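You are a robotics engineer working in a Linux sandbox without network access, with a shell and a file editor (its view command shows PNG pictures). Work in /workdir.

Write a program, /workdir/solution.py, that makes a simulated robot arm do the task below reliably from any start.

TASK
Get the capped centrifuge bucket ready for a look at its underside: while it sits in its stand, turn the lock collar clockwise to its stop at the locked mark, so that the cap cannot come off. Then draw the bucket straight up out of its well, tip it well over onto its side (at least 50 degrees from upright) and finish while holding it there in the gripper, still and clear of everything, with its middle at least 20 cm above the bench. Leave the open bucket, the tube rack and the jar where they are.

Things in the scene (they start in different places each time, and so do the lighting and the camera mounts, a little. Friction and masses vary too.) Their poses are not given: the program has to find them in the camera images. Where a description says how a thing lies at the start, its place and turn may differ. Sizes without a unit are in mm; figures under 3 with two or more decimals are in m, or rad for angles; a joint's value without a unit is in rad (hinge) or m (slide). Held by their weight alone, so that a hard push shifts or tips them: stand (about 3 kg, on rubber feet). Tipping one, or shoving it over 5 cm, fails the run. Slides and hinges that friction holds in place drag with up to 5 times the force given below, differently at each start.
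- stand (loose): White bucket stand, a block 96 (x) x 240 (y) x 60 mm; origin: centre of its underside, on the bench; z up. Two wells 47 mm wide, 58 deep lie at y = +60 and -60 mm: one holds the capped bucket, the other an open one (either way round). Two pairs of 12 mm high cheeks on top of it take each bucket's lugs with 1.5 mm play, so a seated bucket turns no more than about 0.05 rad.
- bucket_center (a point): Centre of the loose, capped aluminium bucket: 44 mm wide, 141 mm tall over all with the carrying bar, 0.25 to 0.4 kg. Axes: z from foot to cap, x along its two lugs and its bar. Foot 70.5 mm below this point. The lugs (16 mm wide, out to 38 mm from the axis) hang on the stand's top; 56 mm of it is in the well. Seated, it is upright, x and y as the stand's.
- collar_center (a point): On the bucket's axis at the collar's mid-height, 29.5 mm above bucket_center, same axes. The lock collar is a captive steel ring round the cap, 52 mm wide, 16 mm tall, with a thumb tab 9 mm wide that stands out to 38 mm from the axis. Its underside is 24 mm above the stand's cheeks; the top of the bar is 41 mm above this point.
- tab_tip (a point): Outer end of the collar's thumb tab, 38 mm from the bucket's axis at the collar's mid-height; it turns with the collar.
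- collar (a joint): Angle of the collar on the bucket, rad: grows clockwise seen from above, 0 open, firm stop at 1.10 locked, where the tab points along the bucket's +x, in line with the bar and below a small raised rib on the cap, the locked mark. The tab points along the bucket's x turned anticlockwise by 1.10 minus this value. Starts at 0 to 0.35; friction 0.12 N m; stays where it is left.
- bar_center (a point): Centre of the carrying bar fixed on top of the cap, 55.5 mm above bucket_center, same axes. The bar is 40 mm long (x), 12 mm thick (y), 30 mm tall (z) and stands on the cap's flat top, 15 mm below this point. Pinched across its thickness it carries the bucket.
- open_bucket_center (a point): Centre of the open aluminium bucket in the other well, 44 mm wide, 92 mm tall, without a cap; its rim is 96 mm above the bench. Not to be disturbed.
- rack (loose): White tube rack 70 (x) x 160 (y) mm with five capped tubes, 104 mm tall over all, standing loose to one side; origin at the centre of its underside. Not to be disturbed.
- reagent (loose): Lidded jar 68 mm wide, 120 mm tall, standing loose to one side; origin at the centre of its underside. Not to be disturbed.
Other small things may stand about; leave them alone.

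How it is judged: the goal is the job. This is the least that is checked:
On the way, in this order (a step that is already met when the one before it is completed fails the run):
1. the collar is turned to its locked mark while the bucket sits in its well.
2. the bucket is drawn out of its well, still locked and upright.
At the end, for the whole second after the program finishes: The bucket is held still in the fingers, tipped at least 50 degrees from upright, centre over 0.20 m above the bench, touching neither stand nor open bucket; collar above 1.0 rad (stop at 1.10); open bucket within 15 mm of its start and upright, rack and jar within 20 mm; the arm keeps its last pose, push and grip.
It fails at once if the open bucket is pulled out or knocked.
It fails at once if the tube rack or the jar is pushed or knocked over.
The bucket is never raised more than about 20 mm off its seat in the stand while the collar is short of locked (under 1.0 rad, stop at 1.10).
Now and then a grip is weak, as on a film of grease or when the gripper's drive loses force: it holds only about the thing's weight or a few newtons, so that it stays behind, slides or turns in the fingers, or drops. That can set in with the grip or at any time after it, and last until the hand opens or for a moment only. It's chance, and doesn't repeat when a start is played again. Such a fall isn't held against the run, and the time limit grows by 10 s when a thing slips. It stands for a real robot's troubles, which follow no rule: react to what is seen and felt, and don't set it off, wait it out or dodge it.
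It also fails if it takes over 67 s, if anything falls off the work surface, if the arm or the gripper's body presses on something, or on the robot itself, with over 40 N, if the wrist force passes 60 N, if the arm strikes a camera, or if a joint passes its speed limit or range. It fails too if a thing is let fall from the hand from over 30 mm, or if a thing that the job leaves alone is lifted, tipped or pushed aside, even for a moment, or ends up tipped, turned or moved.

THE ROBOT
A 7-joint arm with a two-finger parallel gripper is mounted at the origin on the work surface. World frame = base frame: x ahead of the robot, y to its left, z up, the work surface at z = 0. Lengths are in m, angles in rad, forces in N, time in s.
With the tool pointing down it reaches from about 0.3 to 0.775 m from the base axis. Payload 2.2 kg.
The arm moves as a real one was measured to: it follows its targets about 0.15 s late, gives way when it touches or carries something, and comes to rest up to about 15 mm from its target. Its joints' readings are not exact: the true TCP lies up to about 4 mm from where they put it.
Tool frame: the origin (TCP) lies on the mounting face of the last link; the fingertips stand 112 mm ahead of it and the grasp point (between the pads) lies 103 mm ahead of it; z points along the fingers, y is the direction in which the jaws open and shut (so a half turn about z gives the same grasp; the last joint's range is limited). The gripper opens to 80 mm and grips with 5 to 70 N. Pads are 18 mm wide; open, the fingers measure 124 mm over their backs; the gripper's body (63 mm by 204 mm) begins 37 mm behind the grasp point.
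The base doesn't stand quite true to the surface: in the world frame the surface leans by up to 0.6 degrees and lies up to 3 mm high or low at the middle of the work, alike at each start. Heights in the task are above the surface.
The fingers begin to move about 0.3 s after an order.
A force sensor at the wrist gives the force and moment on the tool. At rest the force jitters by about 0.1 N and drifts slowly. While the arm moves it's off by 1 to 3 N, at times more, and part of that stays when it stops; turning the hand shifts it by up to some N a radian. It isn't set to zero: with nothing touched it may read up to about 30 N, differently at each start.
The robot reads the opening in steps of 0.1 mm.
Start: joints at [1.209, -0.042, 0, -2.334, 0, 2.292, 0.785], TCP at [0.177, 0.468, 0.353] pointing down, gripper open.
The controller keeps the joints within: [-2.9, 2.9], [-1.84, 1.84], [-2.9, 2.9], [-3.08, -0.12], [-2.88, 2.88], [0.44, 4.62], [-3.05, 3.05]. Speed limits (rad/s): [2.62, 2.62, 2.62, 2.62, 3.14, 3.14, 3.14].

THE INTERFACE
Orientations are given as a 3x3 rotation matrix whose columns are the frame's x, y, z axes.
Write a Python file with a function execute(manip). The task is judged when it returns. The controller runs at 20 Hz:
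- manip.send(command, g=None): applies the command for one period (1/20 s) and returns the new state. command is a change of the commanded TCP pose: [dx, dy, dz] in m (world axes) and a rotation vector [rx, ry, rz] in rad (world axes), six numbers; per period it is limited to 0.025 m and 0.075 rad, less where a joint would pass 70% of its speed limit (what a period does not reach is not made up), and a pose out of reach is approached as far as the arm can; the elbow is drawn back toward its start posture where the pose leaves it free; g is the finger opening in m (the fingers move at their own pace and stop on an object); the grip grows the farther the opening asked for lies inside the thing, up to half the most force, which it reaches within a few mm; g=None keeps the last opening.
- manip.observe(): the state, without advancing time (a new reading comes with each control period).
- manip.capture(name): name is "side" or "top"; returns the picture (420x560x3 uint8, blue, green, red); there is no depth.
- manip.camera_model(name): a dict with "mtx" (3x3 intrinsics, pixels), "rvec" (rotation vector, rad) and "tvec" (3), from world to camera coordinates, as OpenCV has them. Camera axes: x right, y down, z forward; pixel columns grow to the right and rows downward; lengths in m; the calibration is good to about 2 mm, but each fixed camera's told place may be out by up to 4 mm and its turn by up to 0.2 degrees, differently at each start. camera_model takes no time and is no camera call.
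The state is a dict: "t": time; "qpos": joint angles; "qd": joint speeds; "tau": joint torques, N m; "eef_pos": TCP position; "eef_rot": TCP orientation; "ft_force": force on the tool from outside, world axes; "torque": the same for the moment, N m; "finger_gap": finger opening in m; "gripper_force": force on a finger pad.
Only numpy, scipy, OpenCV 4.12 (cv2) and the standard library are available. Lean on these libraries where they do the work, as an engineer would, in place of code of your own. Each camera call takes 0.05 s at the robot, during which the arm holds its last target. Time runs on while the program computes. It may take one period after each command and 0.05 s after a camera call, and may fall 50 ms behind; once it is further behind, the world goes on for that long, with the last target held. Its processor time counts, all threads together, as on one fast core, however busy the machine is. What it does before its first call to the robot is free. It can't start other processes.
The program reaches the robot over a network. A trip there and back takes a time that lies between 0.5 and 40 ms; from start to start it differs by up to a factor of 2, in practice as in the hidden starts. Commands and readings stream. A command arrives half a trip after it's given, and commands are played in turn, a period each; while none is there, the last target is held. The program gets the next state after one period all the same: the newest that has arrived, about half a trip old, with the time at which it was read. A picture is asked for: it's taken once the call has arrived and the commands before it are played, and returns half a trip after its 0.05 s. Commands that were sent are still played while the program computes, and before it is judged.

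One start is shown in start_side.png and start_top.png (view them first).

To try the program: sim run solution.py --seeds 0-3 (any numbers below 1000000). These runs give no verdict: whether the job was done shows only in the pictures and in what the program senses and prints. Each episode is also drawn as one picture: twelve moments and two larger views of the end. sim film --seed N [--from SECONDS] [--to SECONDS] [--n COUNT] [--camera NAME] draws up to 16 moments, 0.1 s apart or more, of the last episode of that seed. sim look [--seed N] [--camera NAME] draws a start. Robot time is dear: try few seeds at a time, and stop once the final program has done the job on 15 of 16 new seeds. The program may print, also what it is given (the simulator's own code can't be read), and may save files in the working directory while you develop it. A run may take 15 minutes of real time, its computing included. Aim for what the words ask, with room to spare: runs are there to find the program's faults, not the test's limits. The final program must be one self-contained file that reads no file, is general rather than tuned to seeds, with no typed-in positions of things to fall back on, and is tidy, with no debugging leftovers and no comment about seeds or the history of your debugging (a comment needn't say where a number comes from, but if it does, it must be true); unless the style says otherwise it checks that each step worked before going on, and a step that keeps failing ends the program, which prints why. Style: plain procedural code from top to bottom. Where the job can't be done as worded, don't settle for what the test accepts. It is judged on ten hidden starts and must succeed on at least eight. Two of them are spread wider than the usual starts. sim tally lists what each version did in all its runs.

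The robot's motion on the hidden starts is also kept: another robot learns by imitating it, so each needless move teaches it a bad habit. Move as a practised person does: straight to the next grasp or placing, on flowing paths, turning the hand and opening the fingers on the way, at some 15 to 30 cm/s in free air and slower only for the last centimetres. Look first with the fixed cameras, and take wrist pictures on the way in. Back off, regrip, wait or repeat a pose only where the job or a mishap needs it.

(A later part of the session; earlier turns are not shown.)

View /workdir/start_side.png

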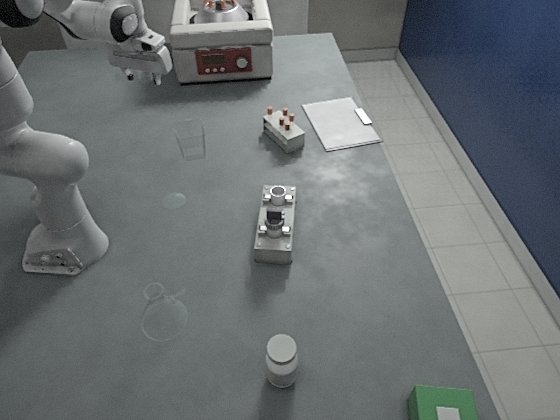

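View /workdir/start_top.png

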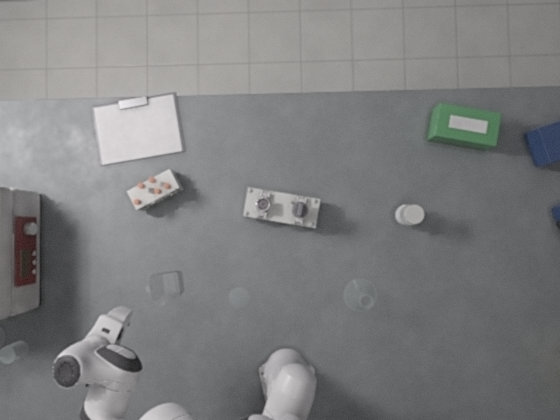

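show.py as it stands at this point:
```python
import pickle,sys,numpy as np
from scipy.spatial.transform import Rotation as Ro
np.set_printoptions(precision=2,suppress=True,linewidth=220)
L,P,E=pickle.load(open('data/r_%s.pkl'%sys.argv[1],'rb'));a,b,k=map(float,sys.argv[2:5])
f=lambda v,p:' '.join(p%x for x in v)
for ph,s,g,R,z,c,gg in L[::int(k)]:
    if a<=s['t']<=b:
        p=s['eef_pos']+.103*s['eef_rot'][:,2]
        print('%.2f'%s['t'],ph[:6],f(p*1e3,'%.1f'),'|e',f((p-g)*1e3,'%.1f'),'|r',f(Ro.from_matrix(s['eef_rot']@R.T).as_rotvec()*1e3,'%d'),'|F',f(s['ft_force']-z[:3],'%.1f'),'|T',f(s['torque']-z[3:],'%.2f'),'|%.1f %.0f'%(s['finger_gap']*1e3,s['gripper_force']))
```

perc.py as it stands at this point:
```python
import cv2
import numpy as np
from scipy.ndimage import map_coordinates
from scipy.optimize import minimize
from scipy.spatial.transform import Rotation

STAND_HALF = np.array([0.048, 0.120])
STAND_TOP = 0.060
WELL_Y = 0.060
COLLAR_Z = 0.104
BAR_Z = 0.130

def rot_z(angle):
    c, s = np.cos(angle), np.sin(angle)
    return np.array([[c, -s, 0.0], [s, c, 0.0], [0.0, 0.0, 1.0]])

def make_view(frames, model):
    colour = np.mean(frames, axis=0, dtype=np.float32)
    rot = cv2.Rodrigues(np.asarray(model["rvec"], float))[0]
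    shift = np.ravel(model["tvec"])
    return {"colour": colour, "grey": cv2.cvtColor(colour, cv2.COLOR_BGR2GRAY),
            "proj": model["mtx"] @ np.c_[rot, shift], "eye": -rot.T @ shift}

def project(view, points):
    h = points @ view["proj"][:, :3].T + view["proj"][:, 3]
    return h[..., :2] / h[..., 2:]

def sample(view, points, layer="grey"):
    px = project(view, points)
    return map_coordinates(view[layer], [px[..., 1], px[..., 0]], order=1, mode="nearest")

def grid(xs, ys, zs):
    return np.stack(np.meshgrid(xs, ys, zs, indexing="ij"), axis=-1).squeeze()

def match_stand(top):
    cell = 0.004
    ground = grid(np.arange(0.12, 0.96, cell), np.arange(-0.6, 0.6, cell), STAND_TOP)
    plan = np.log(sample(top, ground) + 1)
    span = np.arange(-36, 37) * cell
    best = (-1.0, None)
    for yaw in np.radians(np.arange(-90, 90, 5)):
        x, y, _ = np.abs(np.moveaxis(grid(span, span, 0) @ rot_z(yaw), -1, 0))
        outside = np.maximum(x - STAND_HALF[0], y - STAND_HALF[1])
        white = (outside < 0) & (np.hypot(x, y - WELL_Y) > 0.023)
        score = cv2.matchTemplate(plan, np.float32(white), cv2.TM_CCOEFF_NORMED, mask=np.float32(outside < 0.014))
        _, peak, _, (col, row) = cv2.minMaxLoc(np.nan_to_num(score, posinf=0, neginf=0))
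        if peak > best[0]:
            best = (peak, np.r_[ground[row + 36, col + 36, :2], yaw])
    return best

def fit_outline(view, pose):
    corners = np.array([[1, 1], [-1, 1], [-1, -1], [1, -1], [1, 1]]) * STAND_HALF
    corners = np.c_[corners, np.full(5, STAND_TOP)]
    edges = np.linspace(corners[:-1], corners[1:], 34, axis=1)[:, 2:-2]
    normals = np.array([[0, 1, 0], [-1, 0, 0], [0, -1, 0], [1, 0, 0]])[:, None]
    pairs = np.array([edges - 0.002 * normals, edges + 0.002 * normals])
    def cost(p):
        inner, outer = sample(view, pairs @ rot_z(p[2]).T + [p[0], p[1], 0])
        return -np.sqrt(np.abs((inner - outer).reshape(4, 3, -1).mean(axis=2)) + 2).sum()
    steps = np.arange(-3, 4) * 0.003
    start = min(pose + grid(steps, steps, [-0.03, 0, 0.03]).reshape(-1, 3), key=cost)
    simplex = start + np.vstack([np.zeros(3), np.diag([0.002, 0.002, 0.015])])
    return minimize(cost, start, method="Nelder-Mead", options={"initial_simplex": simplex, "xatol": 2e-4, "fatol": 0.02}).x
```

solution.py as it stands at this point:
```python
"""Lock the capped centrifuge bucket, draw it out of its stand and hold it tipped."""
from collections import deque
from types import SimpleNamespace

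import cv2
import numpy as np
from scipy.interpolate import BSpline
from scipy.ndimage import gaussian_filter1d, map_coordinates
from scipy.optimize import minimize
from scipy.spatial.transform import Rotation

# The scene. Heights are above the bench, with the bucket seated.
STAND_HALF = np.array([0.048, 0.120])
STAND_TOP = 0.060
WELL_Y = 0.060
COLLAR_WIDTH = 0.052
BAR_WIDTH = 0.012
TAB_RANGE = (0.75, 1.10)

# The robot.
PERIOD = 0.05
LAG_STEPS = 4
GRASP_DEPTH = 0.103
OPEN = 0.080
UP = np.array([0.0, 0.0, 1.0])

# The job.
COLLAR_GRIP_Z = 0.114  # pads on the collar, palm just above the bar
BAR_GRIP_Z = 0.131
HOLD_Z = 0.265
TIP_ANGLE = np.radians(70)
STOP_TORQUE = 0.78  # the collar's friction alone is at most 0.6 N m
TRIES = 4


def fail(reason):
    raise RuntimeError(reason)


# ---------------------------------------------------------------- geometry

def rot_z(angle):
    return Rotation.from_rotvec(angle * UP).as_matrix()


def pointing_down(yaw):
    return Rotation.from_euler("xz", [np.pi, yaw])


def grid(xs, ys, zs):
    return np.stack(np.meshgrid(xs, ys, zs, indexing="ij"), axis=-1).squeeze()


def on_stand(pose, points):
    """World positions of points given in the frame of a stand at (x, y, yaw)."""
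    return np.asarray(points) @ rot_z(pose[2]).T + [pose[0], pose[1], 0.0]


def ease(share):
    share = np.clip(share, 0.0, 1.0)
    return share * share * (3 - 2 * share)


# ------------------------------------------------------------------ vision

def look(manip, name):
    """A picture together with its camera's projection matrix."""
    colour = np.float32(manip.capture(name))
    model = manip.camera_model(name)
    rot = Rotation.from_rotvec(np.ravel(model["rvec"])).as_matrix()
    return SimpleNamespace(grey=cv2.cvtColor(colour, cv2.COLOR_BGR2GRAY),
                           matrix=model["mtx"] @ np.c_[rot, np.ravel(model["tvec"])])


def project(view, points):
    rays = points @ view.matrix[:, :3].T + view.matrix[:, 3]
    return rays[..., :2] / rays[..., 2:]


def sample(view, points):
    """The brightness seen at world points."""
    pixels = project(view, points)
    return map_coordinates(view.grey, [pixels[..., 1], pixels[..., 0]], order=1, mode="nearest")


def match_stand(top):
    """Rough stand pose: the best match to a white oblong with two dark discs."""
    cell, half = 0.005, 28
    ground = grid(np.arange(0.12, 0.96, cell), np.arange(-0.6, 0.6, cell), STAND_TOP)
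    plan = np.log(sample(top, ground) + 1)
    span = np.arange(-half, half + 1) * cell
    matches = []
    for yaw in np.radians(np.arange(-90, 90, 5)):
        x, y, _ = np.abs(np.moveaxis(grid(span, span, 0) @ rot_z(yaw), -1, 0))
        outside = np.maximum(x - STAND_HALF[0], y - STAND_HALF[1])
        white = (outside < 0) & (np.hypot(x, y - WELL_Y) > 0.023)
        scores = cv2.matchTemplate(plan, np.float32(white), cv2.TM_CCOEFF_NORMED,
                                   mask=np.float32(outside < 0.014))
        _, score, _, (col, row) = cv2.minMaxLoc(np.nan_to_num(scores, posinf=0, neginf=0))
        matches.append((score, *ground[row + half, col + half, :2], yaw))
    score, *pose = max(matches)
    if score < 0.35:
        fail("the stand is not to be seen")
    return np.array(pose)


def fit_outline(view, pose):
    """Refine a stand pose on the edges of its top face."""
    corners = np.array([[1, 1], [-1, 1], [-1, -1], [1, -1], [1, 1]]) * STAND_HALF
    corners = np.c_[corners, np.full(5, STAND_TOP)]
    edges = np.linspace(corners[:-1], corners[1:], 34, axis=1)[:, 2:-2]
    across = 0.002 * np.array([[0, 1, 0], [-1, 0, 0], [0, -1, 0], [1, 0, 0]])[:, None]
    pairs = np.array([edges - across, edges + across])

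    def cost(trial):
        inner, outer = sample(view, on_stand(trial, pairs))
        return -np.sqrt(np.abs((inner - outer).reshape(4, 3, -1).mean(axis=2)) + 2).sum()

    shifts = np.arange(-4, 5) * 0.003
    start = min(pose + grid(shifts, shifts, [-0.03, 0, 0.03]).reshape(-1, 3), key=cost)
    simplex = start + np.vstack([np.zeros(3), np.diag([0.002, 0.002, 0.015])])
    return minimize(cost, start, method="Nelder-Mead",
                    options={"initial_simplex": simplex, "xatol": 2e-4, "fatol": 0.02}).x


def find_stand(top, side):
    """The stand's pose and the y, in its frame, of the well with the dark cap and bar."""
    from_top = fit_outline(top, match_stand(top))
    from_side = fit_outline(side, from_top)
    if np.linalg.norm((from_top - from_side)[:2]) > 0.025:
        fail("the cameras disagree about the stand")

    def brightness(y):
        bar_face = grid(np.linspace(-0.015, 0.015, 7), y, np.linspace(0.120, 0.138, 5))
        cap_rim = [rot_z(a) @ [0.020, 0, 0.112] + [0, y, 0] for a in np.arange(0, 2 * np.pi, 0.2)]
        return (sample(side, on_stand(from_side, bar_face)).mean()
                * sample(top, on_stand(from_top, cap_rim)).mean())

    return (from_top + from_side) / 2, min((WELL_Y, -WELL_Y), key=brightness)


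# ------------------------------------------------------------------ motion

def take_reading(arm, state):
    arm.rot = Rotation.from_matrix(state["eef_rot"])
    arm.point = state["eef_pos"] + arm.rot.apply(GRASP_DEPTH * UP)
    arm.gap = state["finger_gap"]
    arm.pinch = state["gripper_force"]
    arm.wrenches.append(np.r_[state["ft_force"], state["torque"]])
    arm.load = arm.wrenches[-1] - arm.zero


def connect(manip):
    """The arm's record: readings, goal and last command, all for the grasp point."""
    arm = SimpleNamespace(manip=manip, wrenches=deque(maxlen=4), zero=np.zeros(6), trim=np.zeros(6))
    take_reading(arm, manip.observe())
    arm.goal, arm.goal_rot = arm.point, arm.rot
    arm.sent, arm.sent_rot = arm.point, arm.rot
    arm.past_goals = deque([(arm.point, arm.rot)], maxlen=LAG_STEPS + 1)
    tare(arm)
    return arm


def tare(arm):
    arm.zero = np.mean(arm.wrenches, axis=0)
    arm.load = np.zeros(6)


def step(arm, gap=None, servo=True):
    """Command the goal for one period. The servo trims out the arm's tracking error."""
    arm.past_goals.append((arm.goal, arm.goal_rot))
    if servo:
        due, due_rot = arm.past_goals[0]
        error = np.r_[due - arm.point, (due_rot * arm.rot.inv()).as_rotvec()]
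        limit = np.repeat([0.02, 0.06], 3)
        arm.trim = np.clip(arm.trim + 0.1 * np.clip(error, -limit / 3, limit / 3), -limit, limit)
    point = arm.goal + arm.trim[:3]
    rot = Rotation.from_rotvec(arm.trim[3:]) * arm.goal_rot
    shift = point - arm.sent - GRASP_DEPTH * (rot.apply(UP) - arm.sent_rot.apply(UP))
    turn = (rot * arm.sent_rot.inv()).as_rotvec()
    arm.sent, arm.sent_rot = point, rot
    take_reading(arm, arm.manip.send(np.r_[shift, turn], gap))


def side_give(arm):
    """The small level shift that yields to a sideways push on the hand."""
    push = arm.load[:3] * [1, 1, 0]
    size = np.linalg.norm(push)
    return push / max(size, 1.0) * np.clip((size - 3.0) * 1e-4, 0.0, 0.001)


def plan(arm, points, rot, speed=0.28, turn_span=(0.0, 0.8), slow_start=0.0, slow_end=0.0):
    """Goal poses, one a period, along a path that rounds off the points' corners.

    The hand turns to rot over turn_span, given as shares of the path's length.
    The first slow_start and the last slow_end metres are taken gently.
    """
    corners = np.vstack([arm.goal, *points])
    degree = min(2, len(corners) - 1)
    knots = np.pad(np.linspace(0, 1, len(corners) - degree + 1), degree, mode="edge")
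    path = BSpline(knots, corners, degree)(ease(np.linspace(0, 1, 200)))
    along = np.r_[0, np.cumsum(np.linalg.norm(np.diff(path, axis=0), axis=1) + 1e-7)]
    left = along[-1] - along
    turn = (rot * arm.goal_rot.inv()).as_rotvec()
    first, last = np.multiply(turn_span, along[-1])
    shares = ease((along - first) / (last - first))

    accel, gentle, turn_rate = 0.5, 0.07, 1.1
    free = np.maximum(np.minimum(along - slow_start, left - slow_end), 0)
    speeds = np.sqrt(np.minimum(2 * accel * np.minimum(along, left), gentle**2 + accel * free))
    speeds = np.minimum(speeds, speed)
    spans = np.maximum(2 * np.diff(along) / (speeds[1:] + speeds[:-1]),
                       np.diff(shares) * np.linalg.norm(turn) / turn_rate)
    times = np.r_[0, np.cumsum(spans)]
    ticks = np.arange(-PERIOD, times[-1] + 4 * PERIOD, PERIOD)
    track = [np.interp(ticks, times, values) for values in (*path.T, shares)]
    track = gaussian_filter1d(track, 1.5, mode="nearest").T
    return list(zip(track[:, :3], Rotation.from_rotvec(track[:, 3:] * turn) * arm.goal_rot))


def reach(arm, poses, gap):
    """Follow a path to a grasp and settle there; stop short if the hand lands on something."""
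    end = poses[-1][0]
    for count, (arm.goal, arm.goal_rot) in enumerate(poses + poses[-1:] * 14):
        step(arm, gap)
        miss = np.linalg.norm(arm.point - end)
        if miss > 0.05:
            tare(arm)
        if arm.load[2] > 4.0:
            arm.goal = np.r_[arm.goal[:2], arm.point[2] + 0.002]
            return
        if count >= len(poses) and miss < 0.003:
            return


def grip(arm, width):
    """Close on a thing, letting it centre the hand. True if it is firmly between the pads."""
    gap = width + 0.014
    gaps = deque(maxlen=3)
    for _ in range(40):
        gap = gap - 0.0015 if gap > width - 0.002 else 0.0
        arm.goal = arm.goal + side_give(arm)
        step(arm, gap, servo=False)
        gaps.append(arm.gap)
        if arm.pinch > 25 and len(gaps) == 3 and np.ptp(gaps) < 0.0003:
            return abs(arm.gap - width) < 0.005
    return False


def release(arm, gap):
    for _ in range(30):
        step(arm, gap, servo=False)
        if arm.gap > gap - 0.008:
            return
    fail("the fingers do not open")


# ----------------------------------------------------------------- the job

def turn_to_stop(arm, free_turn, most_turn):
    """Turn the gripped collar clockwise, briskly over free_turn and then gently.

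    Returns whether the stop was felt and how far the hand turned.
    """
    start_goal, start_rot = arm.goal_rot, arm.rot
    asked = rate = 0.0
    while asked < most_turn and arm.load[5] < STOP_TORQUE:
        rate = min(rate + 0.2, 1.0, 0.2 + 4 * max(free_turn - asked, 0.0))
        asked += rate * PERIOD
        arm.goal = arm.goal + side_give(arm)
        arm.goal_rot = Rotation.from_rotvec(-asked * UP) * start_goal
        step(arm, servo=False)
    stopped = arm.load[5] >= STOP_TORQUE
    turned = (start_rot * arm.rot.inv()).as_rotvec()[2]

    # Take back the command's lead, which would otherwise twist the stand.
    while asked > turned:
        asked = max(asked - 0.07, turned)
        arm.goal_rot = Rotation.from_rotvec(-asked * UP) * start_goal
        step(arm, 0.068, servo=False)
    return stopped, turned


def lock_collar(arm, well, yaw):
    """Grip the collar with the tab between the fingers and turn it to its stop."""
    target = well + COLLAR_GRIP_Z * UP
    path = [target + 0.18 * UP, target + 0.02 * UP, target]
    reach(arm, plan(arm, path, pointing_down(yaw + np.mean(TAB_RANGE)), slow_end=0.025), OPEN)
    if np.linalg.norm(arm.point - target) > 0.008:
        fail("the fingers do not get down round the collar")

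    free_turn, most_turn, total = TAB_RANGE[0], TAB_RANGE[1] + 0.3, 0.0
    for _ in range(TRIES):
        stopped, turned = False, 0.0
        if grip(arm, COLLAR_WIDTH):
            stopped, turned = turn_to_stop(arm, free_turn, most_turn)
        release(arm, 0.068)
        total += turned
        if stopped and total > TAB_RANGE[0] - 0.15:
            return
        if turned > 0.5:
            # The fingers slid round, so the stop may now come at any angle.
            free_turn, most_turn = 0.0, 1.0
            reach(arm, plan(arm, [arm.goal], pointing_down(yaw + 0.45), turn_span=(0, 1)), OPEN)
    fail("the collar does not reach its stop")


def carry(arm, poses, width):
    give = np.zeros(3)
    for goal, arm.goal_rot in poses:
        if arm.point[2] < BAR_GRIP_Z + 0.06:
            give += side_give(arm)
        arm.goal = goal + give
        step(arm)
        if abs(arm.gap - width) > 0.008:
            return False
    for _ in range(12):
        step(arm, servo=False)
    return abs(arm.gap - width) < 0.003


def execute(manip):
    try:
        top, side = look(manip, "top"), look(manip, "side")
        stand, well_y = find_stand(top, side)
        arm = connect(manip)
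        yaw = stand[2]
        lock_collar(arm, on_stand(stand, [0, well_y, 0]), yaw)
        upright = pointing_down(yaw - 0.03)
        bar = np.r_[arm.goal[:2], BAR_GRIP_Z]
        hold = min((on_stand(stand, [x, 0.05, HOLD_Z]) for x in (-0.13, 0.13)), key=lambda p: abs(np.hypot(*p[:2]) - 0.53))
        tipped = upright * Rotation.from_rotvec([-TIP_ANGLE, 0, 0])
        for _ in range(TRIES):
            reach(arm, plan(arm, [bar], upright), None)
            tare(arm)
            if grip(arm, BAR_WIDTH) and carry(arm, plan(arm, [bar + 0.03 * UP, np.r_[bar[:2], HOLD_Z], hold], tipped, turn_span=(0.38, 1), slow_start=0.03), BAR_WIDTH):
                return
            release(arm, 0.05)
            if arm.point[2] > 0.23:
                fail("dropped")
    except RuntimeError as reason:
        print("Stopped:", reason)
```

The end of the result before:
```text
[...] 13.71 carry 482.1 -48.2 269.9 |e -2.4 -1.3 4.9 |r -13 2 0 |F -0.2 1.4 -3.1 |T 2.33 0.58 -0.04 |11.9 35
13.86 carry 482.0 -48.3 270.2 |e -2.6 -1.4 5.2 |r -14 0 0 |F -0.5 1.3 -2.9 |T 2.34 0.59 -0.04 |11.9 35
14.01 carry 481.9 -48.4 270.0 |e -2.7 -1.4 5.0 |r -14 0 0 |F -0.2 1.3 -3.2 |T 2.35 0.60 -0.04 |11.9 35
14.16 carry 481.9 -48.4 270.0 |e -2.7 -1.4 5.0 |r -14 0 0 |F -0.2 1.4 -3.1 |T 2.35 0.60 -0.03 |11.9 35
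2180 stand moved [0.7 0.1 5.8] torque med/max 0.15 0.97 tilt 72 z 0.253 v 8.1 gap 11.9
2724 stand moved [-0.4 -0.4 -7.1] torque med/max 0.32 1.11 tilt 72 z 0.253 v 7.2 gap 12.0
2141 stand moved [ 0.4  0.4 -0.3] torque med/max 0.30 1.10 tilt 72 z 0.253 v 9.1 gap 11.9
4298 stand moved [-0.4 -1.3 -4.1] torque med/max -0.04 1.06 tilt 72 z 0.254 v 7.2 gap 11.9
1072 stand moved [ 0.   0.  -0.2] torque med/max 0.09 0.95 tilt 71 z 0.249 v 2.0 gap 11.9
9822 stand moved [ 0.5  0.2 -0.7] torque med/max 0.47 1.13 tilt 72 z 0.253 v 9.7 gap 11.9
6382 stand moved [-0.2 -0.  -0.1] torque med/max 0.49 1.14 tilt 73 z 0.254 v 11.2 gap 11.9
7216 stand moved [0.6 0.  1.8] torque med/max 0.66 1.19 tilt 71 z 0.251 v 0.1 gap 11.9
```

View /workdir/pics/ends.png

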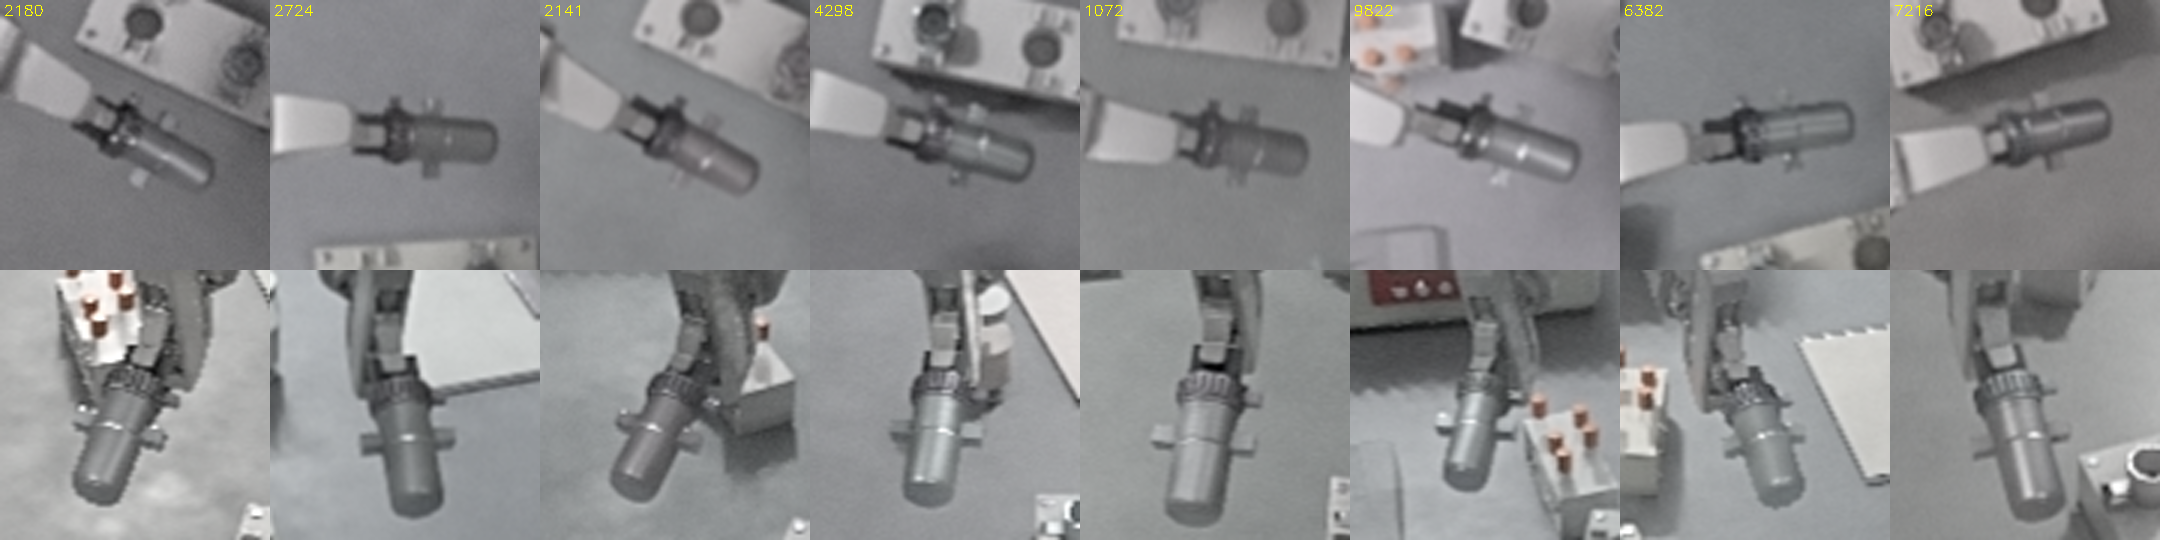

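```bash
cd /workdir; python3 - <<'E'
import pickle,numpy as np
for k in '2180 2724 2141 4298 1072 9822 6382 7216'.split():
    L,P,E=pickle.load(open(f'data/r_{k}.pkl','rb'))
    T=[l for l in L if l[0]=='turn_to_stop']
    print(k,' '.join('%.2f'%(l[1]['torque'][2]-l[4][5]) for l in T[:-6:3]+T[-6:]),'zmin %.1f'%min(1e3*(l[1]['eef_pos'][2]-.103) for l in L),'z %.1f'%(1e3*(T[0][1]['eef_pos'][2]-.103)))
E
python3 show.py 6382 13 15 1 | cut -c1-70
cat solution.py harness.txt > dev.py; cat >> dev.py <<'E'
_F={}
def _fault(a,ph,g,t):
    _F.setdefault('a',np.random.default_rng().choice([.03,.3,.7,1.1]))
    if ph=='carry' and a.point[2]>.18 and np.arccos(-a.goal_rot.apply(UP)[2])>_F['a'] and 't' not in _F:
        _F['t']=t;print('inject',t,_F['a'])
    if 't' in _F and ph=='carry' and t<_F['t']+1.5: return .022 if t<_F['t']+.4 else 0.
    return g
E
sim run dev.py --seeds 2-7 | grep -e seed -e inject -e log -e Stopp| grep -v drawn
```

```text
2180 0.01 0.04 0.17 0.15 0.16 0.16 0.14 0.14 0.15 0.15 0.16 0.15 0.16 0.16 0.15 0.16 0.28 0.50 0.67 0.82 0.97 zmin 110.9 z 112.7
2724 -0.00 0.05 0.34 0.33 0.33 0.34 0.31 0.32 0.32 0.33 0.33 0.40 0.64 0.82 0.97 1.11 zmin 110.5 z 111.8
2141 -0.02 0.04 0.37 0.34 0.33 0.31 0.29 0.30 0.29 0.30 0.30 0.30 0.37 0.62 0.81 0.96 1.10 zmin 110.9 z 111.1
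4298 -0.01 0.00 0.16 0.13 0.10 0.05 -0.01 -0.03 -0.04 -0.05 -0.05 -0.06 -0.08 -0.09 -0.10 -0.11 -0.11 -0.12 0.02 0.39 0.53 0.66 0.80 0.93 1.06 zmin 110.8 z 112.8
1072 0.01 0.05 0.19 0.16 0.14 0.12 0.09 0.09 0.09 0.08 0.08 0.09 0.08 0.08 0.08 0.08 0.08 0.08 0.09 0.10 0.13 0.36 0.52 0.67 0.80 0.95 zmin 110.0 z 113.0
9822 -0.04 -0.01 0.38 0.57 0.52 0.50 0.48 0.47 0.47 0.48 0.47 0.47 0.47 0.46 0.46 0.46 0.46 0.47 0.47 0.47 0.47 0.48 0.47 0.63 0.84 1.00 1.13 zmin 111.6 z 111.9
6382 -0.01 0.03 0.56 0.53 0.52 0.52 0.50 0.49 0.49 0.49 0.49 0.49 0.49 0.48 0.49 0.48 0.48 0.48 0.49 0.48 0.48 0.47 0.65 0.85 1.00 1.14 zmin 110.4 z 112.1
7216 0.01 0.05 0.64 0.63 0.64 0.66 0.65 0.66 0.66 0.66 0.66 0.67 0.68 0.68 0.67 0.79 1.02 1.19 zmin 110.4 z 113.1
13.00 carry 510.5 111.0 261.9 |e -22.3 -7.9 0.6 |r 220 73 19 |F 0.1 0.
13.05 carry 514.3 113.6 260.9 |e -21.4 -9.5 -0.9 |r 220 75 17 |F 0.1 -
13.10 carry 518.2 116.0 260.1 |e -20.5 -11.4 -2.2 |r 220 77 14 |F 0.1 
13.15 carry 522.0 118.6 259.6 |e -19.7 -13.2 -3.2 |r 220 78 11 |F 0.6 
13.20 carry 525.8 121.6 259.4 |e -19.1 -14.9 -3.8 |r 220 78 9 |F -0.6 
13.25 carry 529.5 124.9 259.5 |e -18.8 -16.4 -4.1 |r 220 79 7 |F -0.0 
13.30 carry 533.2 128.8 259.8 |e -18.7 -17.6 -4.1 |r 218 78 5 |F 0.3 1
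13.35 carry 536.9 133.2 260.3 |e -18.7 -18.6 -3.9 |r 214 77 4 |F -0.4 
13.40 carry 540.8 138.1 260.9 |e -18.7 -19.3 -3.5 |r 206 75 4 |F -1.0 
13.45 carry 544.9 143.1 261.5 |e -18.2 -19.6 -3.1 |r 192 71 4 |F -0.8 
13.50 carry 549.5 148.3 262.0 |e -17.2 -19.4 -2.8 |r 170 64 5 |F -0.1 
13.55 carry 554.3 153.6 262.3 |e -15.3 -18.5 -2.6 |r 143 56 5 |F 0.5 0
13.60 carry 559.4 159.0 262.3 |e -12.8 -16.8 -2.7 |r 113 48 5 |F -0.1 
13.65 carry 564.5 164.4 262.0 |e -9.7 -14.3 -3.0 |r 83 39 5 |F -0.1 1.
13.70 carry 569.4 169.4 261.5 |e -6.3 -11.3 -3.5 |r 55 31 5 |F -0.0 1.
13.75 carry 573.8 174.0 261.1 |e -2.6 -7.9 -3.9 |r 33 24 3 |F 0.0 1.6 
13.80 carry 577.6 177.9 260.8 |e 0.8 -4.6 -4.2 |r 15 16 0 |F 0.9 1.8 -
13.85 carry 580.7 180.9 260.8 |e 3.6 -1.8 -4.2 |r 2 9 -2 |F 0.4 1.3 -4
13.90 carry 582.9 183.0 261.2 |e 5.8 0.2 -3.8 |r -6 3 -6 |F 0.5 1.8 -5
13.95 carry 584.6 184.2 262.0 |e 7.5 1.5 -3.0 |r -13 -1 -9 |F 0.2 1.5 
14.00 carry 585.7 184.8 263.1 |e 8.6 2.0 -1.9 |r -18 -6 -10 |F 0.4 1.2
14.05 carry 586.3 184.8 264.4 |e 9.2 2.0 -0.6 |r -22 -10 -10 |F -0.2 1
14.10 carry 586.6 184.6 265.6 |e 9.5 1.8 0.6 |r -26 -14 -10 |F -0.0 1.
14.15 carry 586.8 184.4 266.5 |e 9.7 1.6 1.5 |r -29 -16 -10 |F -0.3 0.
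14.20 carry 587.0 184.2 267.5 |e 9.9 1.4 2.5 |r -33 -19 -10 |F -0.1 0.
14.25 carry 587.0 184.0 268.3 |e 10.0 1.2 3.3 |r -36 -22 -11 |F 0.1 0.
14.30 carry 586.9 183.9 269.0 |e 9.8 1.2 4.0 |r -38 -23 -12 |F 0.0 0.7
14.35 carry 586.6 183.9 269.5 |e 9.6 1.1 4.5 |r -39 -25 -13 |F -0.2 0.
14.40 carry 586.3 183.9 270.0 |e 9.2 1.1 5.0 |r -41 -26 -14 |F 0.2 0.7
14.45 carry 586.0 183.8 270.4 |e 8.9 1.1 5.4 |r -42 -27 -16 |F 0.1 0.6
14.50 carry 585.6 183.8 270.7 |e 8.5 1.0 5.7 |r -43 -28 -18 |F 0.1 0.8
14.55 carry 585.3 183.7 271.0 |e 8.2 0.9 6.0 |r -45 -29 -20 |F -0.3 0.
seed 2: ran (15.01 s, 0.2 s of it while the program computed)
    inject 12.4417 0.3
    Stopped: dropped
    log r_2180
seed 3: ran (13.5 s, 0.23 s of it while the program computed)
    inject 10.8667 0.03
    Stopped: dropped
    log r_2724
seed 4: ran (14.3 s, 0.21 s of it while the program computed)
    inject 11.6667 1.1
    Stopped: dropped
    log r_2141
seed 5: ran (15.97 s, 0.17 s of it while the program computed)
    inject 13.4083 0.7
    Stopped: dropped
    log r_4298
seed 6: ran (15.91 s, 0.16 s of it while the program computed)
    inject 13.2667 0.03
    Stopped: dropped
    log r_1072
seed 7: ran (15.14 s, 0.2 s of it while the program computed)
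    inject 12.5 1.1
    Stopped: dropped
    log r_9822
```

```bash
cd /workdir; mkdir -p drops; for k in 2180 2724 2141 4298 1072 9822; do cp data/r_$k.pkl drops/a$k.pkl; done; python3 - <<'E'
import pickle,glob,cv2,numpy as np
T=[]
for f in sorted(glob.glob('drops/*')):
    L,P,E=pickle.load(open(f,'rb'))
    T.append(cv2.resize(np.hstack([P[-2][2][130:310,180:400],P[-1][2][120:300,170:390]]),None,fx=2.4,fy=2.4,interpolation=cv2.INTER_CUBIC))
cv2.imwrite('pics/drops.png',np.vstack([np.hstack(T[i:i+2]) for i in(0,2,4)]))
E
```

View /workdir/pics/drops.png

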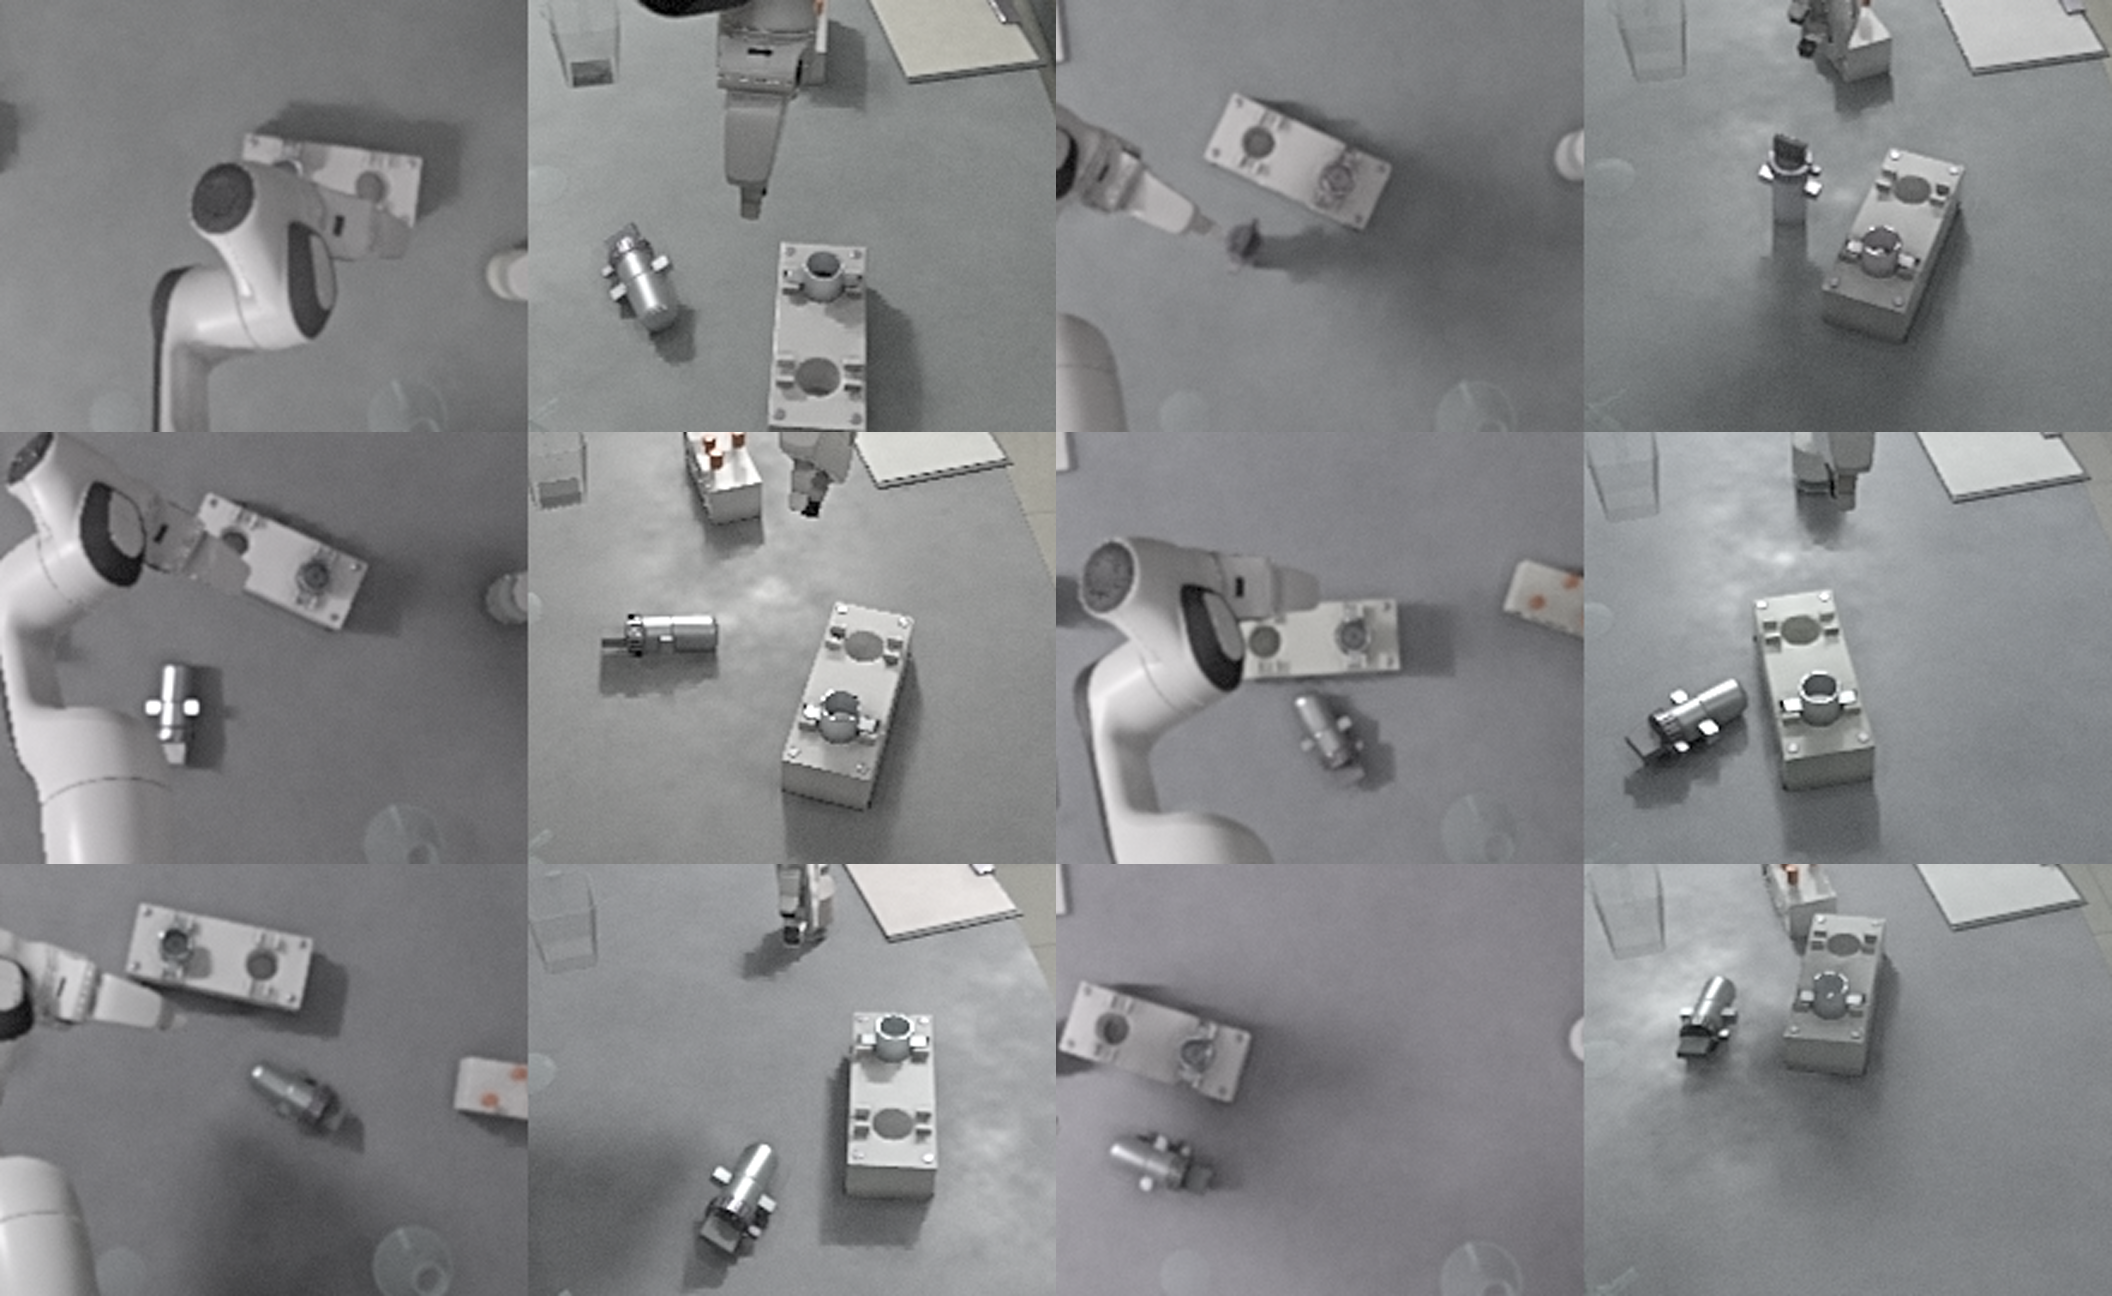

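```bash
cd /workdir; python3 - <<'E'
s=open('solution.py').read()
def rep(a,b):
    global s
    assert a in s,a
    s=s.replace(a,b)
rep("COLLAR_WIDTH = 0.052\n","BUCKET_WIDTH = 0.044\nBUCKET_HALF = 0.0705\nCOLLAR_WIDTH = 0.052\n")
rep("TAB_RANGE = (0.75, 1.10)","TAB_RANGE = (0.75, 1.10)  # how far the collar starts from its stop")
rep("HOLD_Z = 0.265\n","WELL_EXIT_Z = BAR_GRIP_Z + 0.056\nLYING_GRIP_Z = 0.027\nHOLD_Z = 0.265\n")
rep('''# ------------------------------------------------------------------ motion
''','''def changes(now, before):
    """A view whose brightness, 0 to 1, says how much the scene has changed."""
    ratio = cv2.GaussianBlur(np.log((now.grey + 10) / (before.grey + 10)), (0, 0), 0.6)
    return SimpleNamespace(grey=np.tanh(np.abs(ratio - np.median(ratio)) / 0.12), matrix=now.matrix)


def bucket_score(views, changed, centres, axes):
    """How well buckets of the given centres and axes fit the pictures."""
    heights = np.array([-58, -48, -38, -28, -19, 6, 15, 26, 34])[:, None] / 1000
    radii = np.where(heights > 0.02, COLLAR_WIDTH, BUCKET_WIDTH) / 2
    centres, axes = centres[:, None], axes[:, None]
    spine = centres + heights * axes
    bar = centres + np.linspace(0.044, 0.066, 4)[:, None] * axes
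    score = 0.0
    for view, change in zip(views, changed):
        across = np.cross(axes, view.eye - centres)
        across /= np.linalg.norm(across, axis=-1, keepdims=True)
        for side in (across, -across):
            inner, outer = spine + (radii - 0.003) * side, spine + (radii + 0.003) * side
            edge = np.tanh(np.abs(sample(view, inner) - sample(view, outer)) / 25)
            score += np.mean(edge * sample(change, inner) + sample(change, (spine + inner) / 2)
                             - 0.5 * sample(change, outer + 0.002 * side), axis=1)
        darker = np.log(sample(view, spine[:, :5]).mean(axis=1, keepdims=True) / (sample(view, bar) + 1))
        score += np.mean(sample(change, bar) * (0.5 + np.tanh(darker)), axis=1)
    return score


def find_bucket(views, first_views):
    """Centre and axis of the fallen bucket, lying or upright, and the yaw to grip it at."""
    changed = [changes(now, before) for now, before in zip(views, first_views)]
    ground = grid(np.arange(0.25, 0.85, 0.005), np.arange(-0.45, 0.45, 0.005), 0.035)
    new = np.minimum(*(sample(change, ground) for change in changed))
    new = cv2.GaussianBlur(new, (0, 0), 4) - cv2.GaussianBlur(new, (0, 0), 12)
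    spot = ground.reshape(-1, 3)[np.argmax(new)]

    shifts = np.arange(-10, 11) * 0.006
    postures = [(COLLAR_WIDTH / 2, rot_z(a)[:, 0]) for a in np.radians(np.arange(0, 360, 10))]
    fits = []
    for height, axis in postures + [(BUCKET_HALF, UP)]:
        centres = grid(spot[0] + shifts, spot[1] + shifts, height).reshape(-1, 3)
        scores = bucket_score(views, changed, centres, axis[None])
        fits.append((scores.max(), centres[np.argmax(scores)], axis))
    _, centre, axis = max(fits, key=lambda fit: fit[0])

    nudges = grid(shifts[::2] / 8, shifts[::2] / 8, np.linspace(-0.15, 0.15, 9)).reshape(-1, 3)
    centres, axes = centre + nudges * [1, 1, 0], Rotation.from_rotvec(nudges * UP).apply(axis)
    scores = bucket_score(views, changed, centres, axes)
    if scores.max() < 4.0:
        fail("the bucket has fallen and is not to be seen lying or standing free")
    centre, axis = centres[np.argmax(scores)], axes[np.argmax(scores)]
    if axis[2] < 0.5:
        return centre, axis, np.arctan2(axis[1], axis[0])

    lugs = grid([-0.035, -0.030, 0.030, 0.035], [-0.005, 0, 0.005], [-0.010, -0.003])
    yaw = max(np.arange(0, np.pi, 0.05),
              key=lambda a: sum(sample(change, centre + lugs @ rot_z(a).T).mean() for change in changed))
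    return centre, axis, yaw


# ------------------------------------------------------------------ motion
''')
rep('''its camera's projection matrix."""''','''its camera's projection matrix and place."""''')
rep('''    return SimpleNamespace(grey=cv2.cvtColor(colour, cv2.COLOR_BGR2GRAY),
                           matrix=model["mtx"] @ np.c_[rot, np.ravel(model["tvec"])])''','''    shift = np.ravel(model["tvec"])
    return SimpleNamespace(grey=cv2.cvtColor(colour, cv2.COLOR_BGR2GRAY),
                           matrix=model["mtx"] @ np.c_[rot, shift], eye=-rot.T @ shift)''')
rep('''def grid(''','''def nearest_half_turn(yaw, reference):
    return reference + (yaw - reference + np.pi / 2) % np.pi - np.pi / 2


def grid(''')
a=s.index("def reach");b=s.index("def grip")
s=s[:a]+'''def reach(arm, poses, gap):
    """Follow a path, stopping short if the hand lands on something. True if it arrives."""
    end = poses[-1][0]
    for count, (arm.goal, arm.goal_rot) in enumerate(poses + poses[-1:] * 20):
        step(arm, gap)
        miss = np.linalg.norm(arm.point - end)
        if miss > 0.08 or count == 0:
            tare(arm)
        if arm.load[2] > 5.0:
            arm.goal = np.r_[arm.goal[:2], arm.point[2] + 0.003]
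            break
        if count >= len(poses) - 1 and miss < 0.005:
            break
    return miss < 0.008


def approach(arm, target, rot, gap):
    """Swing over to a grasp and come down on it from above."""
    path = [target + 0.18 * UP, target + 0.02 * UP, target]
    return reach(arm, plan(arm, path, rot, slow_end=0.03), gap)


'''+s[b:]
rep('''    for _ in range(40):
        gap = gap''','''    for _ in range(30):
        gap = gap''')
rep('''        step(arm, gap, servo=False)
        gaps''','''        step(arm, gap, servo=arm.gap > width + 0.02)
        gaps''')
rep('''# ----------------------------------------------------------------- the job
''','''def carry(arm, poses):
    """Carry the bucket along a path and come to rest. False as soon as the grip gives."""
    width, start_z = arm.gap, arm.point[2]
    give = np.zeros(3)
    trail = deque(maxlen=5)
    for count, (goal, arm.goal_rot) in enumerate(poses + poses[-1:] * 40):
        low = arm.point[2] < start_z + 0.06
        if low:
            give += side_give(arm)
        arm.goal = goal + give
        step(arm, servo=low)
        if abs(arm.gap - width) > 0.004:
            return False
        trail.append(arm.point)
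        if count >= len(poses) and np.linalg.norm(trail[-1] - trail[0]) < 0.0012:
            break
    return arm.pinch > 20


def still_holding(arm):
    """After a slip, let the fingers finish closing and tell whether anything is left in them."""
    for _ in range(12):
        step(arm, servo=False)
        if arm.gap < BAR_WIDTH / 3:
            return False
    return True


# ----------------------------------------------------------------- the job
''')
rep('''    while asked < most_turn and arm.load[5] < STOP_TORQUE:''','''    stopped = caught = False
    while asked < TAB_RANGE[1] + 0.3 and not (stopped or caught):''')
rep("def turn_to_stop(arm, free_turn, most_turn)","def turn_to_stop(arm, free_turn)")
rep('''    stopped = arm.load[5] >= STOP_TORQUE
''','''        # The reading drifts as the hand turns, so the stop must also show as a sharp rise.
        rise = arm.wrenches[-1][5] - arm.wrenches[0][5]
        stopped = arm.load[5] > STOP_TORQUE and rise > 0.2
        # A finger that has slid round onto the tab pushes sideways; the stop does not.
        caught = np.linalg.norm(arm.load[:2]) > 15.0 or arm.load[5] > 2 * STOP_TORQUE
''')
rep("    return stopped, turned","    return stopped and not caught, turned")
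s=s[:s.index("def lock_collar")]+'''def lock_collar(arm, well, yaw):
    """Grip the collar with the tab between the fingers and turn it to its stop."""
    if not approach(arm, well + COLLAR_GRIP_Z * UP, pointing_down(yaw + np.mean(TAB_RANGE)), OPEN):
        fail("the fingers do not get down round the collar")

    free_turn, total = TAB_RANGE[0], 0.0
    for _ in range(TRIES):
        stopped, turned = False, 0.0
        if grip(arm, COLLAR_WIDTH):
            stopped, turned = turn_to_stop(arm, free_turn - total)
        release(arm, 0.068)
        total += turned
        if stopped and total > free_turn - 0.1:
            return
        if total > 0.5:
            # The fingers slid round: regrip midway, clear of the tab wherever it now is.
            reach(arm, plan(arm, [arm.goal], pointing_down(yaw + TAB_RANGE[1] / 2)), OPEN)
            tare(arm)
    fail("the collar does not reach its stop")


def holding_place(stand):
    """A point over the free bench beside the stand, on the side that is easier to reach."""
    places = on_stand(stand, [[-0.14, 0.05, HOLD_Z], [0.14, 0.05, HOLD_Z]])
    return min(places, key=lambda place: abs(np.hypot(*place[:2]) - 0.55))


def lift_by_bar(arm, stand):
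    """With the fingers round the bar: draw the bucket straight up and tip it.

    Regrips after a slip. False if the bucket is lost and has to be looked for.
    """
    bar, upright = arm.goal, arm.goal_rot
    hold = holding_place(stand)
    # Tipped about the bar's length, the bucket rests on the pads and cannot swing between them.
    tipped = pointing_down(stand[2]) * Rotation.from_rotvec([-TIP_ANGLE, 0, 0])
    for _ in range(TRIES):
        tare(arm)
        if not grip(arm, BAR_WIDTH):
            on_bar = abs(arm.gap - BAR_WIDTH) < 0.005
            release(arm, 0.04 if on_bar else OPEN)
            if on_bar:
                continue
            return False
        bar = np.r_[arm.goal[:2], bar[2]]
        path = [bar + 0.03 * UP, np.r_[bar[:2], HOLD_Z], hold]
        if carry(arm, plan(arm, path, tipped, speed=0.2, turn_span=(0.38, 1.0), slow_start=0.03)):
            return True

        slip_z = arm.point[2]
        if still_holding(arm):
            # Set it down for a fresh grip: back on its seat, or on the bench once it is clear.
            path = [bar]
            if arm.point[2] > WELL_EXIT_Z:
                bar = np.r_[hold[:2], BAR_GRIP_Z - 0.004]
                path = [hold, bar]
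            reach(arm, plan(arm, path, upright, turn_span=(0.0, 0.6), slow_end=0.04), None)
        elif slip_z > WELL_EXIT_Z + 0.015:
            return False
        release(arm, 0.04)
        if not reach(arm, plan(arm, [bar], upright, slow_end=0.03), None):
            return False
    fail("the bar keeps slipping from the fingers")


def lift_lying(arm, stand, centre, axis, yaw):
    """Raise the bucket, already on its side, by its body below the lugs. True if it is held."""
    target = np.r_[(centre - 0.036 * axis)[:2], LYING_GRIP_Z]
    rot = pointing_down(nearest_half_turn(yaw, np.pi / 4))
    local = (target - on_stand(stand, np.zeros(3))) @ rot_z(stand[2])
    away = rot_z(stand[2]) @ np.r_[local[:2] - np.clip(local[:2], -STAND_HALF, STAND_HALF), 0]
    if 0 < np.linalg.norm(away) < 0.11:
        # Lean the hand so that its body passes over the stand.
        rot = Rotation.from_rotvec(0.3 * np.cross(UP, away) / np.linalg.norm(away)) * rot
    if not approach(arm, target, rot, 0.072):
        fail("something is in the way of the fallen bucket")

    if grip(arm, BUCKET_WIDTH):
        if carry(arm, plan(arm, [np.r_[arm.goal[:2], HOLD_Z]], rot, speed=0.2)):
            return True
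        if not still_holding(arm):
            return False
        reach(arm, plan(arm, [target], rot, slow_end=0.08), None)
    release(arm, OPEN)
    return False


def execute(manip):
    try:
        first_views = look(manip, "top"), look(manip, "side")
        stand, well_y = find_stand(*first_views)
        arm = connect(manip)
        home, home_rot = arm.goal, arm.goal_rot

        lock_collar(arm, on_stand(stand, [0, well_y, 0]), stand[2])

        # Locking has turned the bucket clockwise through the play of its lugs.
        if not reach(arm, plan(arm, [np.r_[arm.goal[:2], BAR_GRIP_Z]], pointing_down(stand[2] - 0.03)), None):
            fail("the fingers do not get up to the bar")
        held = lift_by_bar(arm, stand)

        for _ in range(TRIES):
            if held:
                break
            print("The bucket slipped away; clearing the cameras' view to look for it.")
            reach(arm, plan(arm, [np.r_[arm.goal[:2], HOLD_Z + 0.05], home], home_rot), OPEN)
            centre, axis, yaw = find_bucket((look(manip, "top"), look(manip, "side")), first_views)
            if axis[2] < 0.5:
                held = lift_lying(arm, stand, centre, axis, yaw)
            else:
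                upright = pointing_down(nearest_half_turn(yaw, stand[2]))
                held = approach(arm, np.r_[centre[:2], BAR_GRIP_Z], upright, 0.06) and lift_by_bar(arm, stand)
        if not held:
            fail("the bucket keeps slipping away")
        print("The collar was turned to its stop and the bucket is held tipped.")
    except RuntimeError as reason:
        print("Stopped:", reason)
'''
open('solution.py','w').write(s)
E
cat > t2.py <<'E'
import sys,pickle,glob,time
import solution as S
from solution import *
class Mm:
    def __init__(s,p):s.p=p
    def capture(s,n):return s.p[2]
    def camera_model(s,n):return s.p[3]
T=[]
for f in sorted(glob.glob(sys.argv[1])):
    L,P,E=pickle.load(open(f,'rb'));V=[look(Mm(p),'') for p in P[:4]];t=time.time()
    try:c,a,y=find_bucket(V[2:],V[:2])
    except RuntimeError as e:print(f,e);continue
    print(f,c.round(3),a.round(2),round(y,2),bucket_score(V[2:],[changes(V[2],V[0]),changes(V[3],V[1])],c[None],a[None]),round(time.time()-t,2))
    for v,p in zip(V[2:],P[2:]):
        u=project(v,c);im=cv2.resize(cv2.getRectSubPix(p[2],(81,81),tuple(map(float,u))),None,fx=4,fy=4,interpolation=cv2.INTER_CUBIC)
        x=rot_z(y)[:,0 if a[2]>.5 else 1]
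        for q,col in((c-.0705*a,(0,0,255)),(c+.0705*a,(0,255,0)),(c-.036*a,(0,255,255)),(c-.008*a+.038*x,(255,0,0)),(c-.008*a-.038*x,(255,0,0))):
            cv2.circle(im,tuple(((project(v,q)-u)*4+162).astype(int).tolist()),3,col,-1)
        T.append(im)
while len(T)%6:T.append(T[0]*0)
cv2.imwrite('pics/fb.png',np.vstack([np.hstack(T[i:i+6]) for i in range(0,len(T),6)]))
E
python3 t2.py 'drops/a*'
```

View /workdir/pics/fb.png

```text
drops/a1072.pkl the bucket has fallen and is not to be seen lying or standing free
drops/a2141.pkl [0.626 0.011 0.07 ] [0. 0. 1.] 1.7 [5.404167] 0.53
drops/a2180.pkl [0.426 0.058 0.026] [-0.81 -0.58  0.  ] -2.52 [6.380945] 0.48
drops/a2724.pkl [ 0.406 -0.039  0.026] [-0.5  -0.87  0.  ] -2.09 [6.5913687] 0.47
drops/a4298.pkl [ 0.654 -0.081  0.07 ] [0. 0. 1.] 0.4 [5.715849] 0.48
drops/a9822.pkl [0.539 0.228 0.026] [-0.06 -1.    0.  ] -1.63 [5.2327366] 0.52
```

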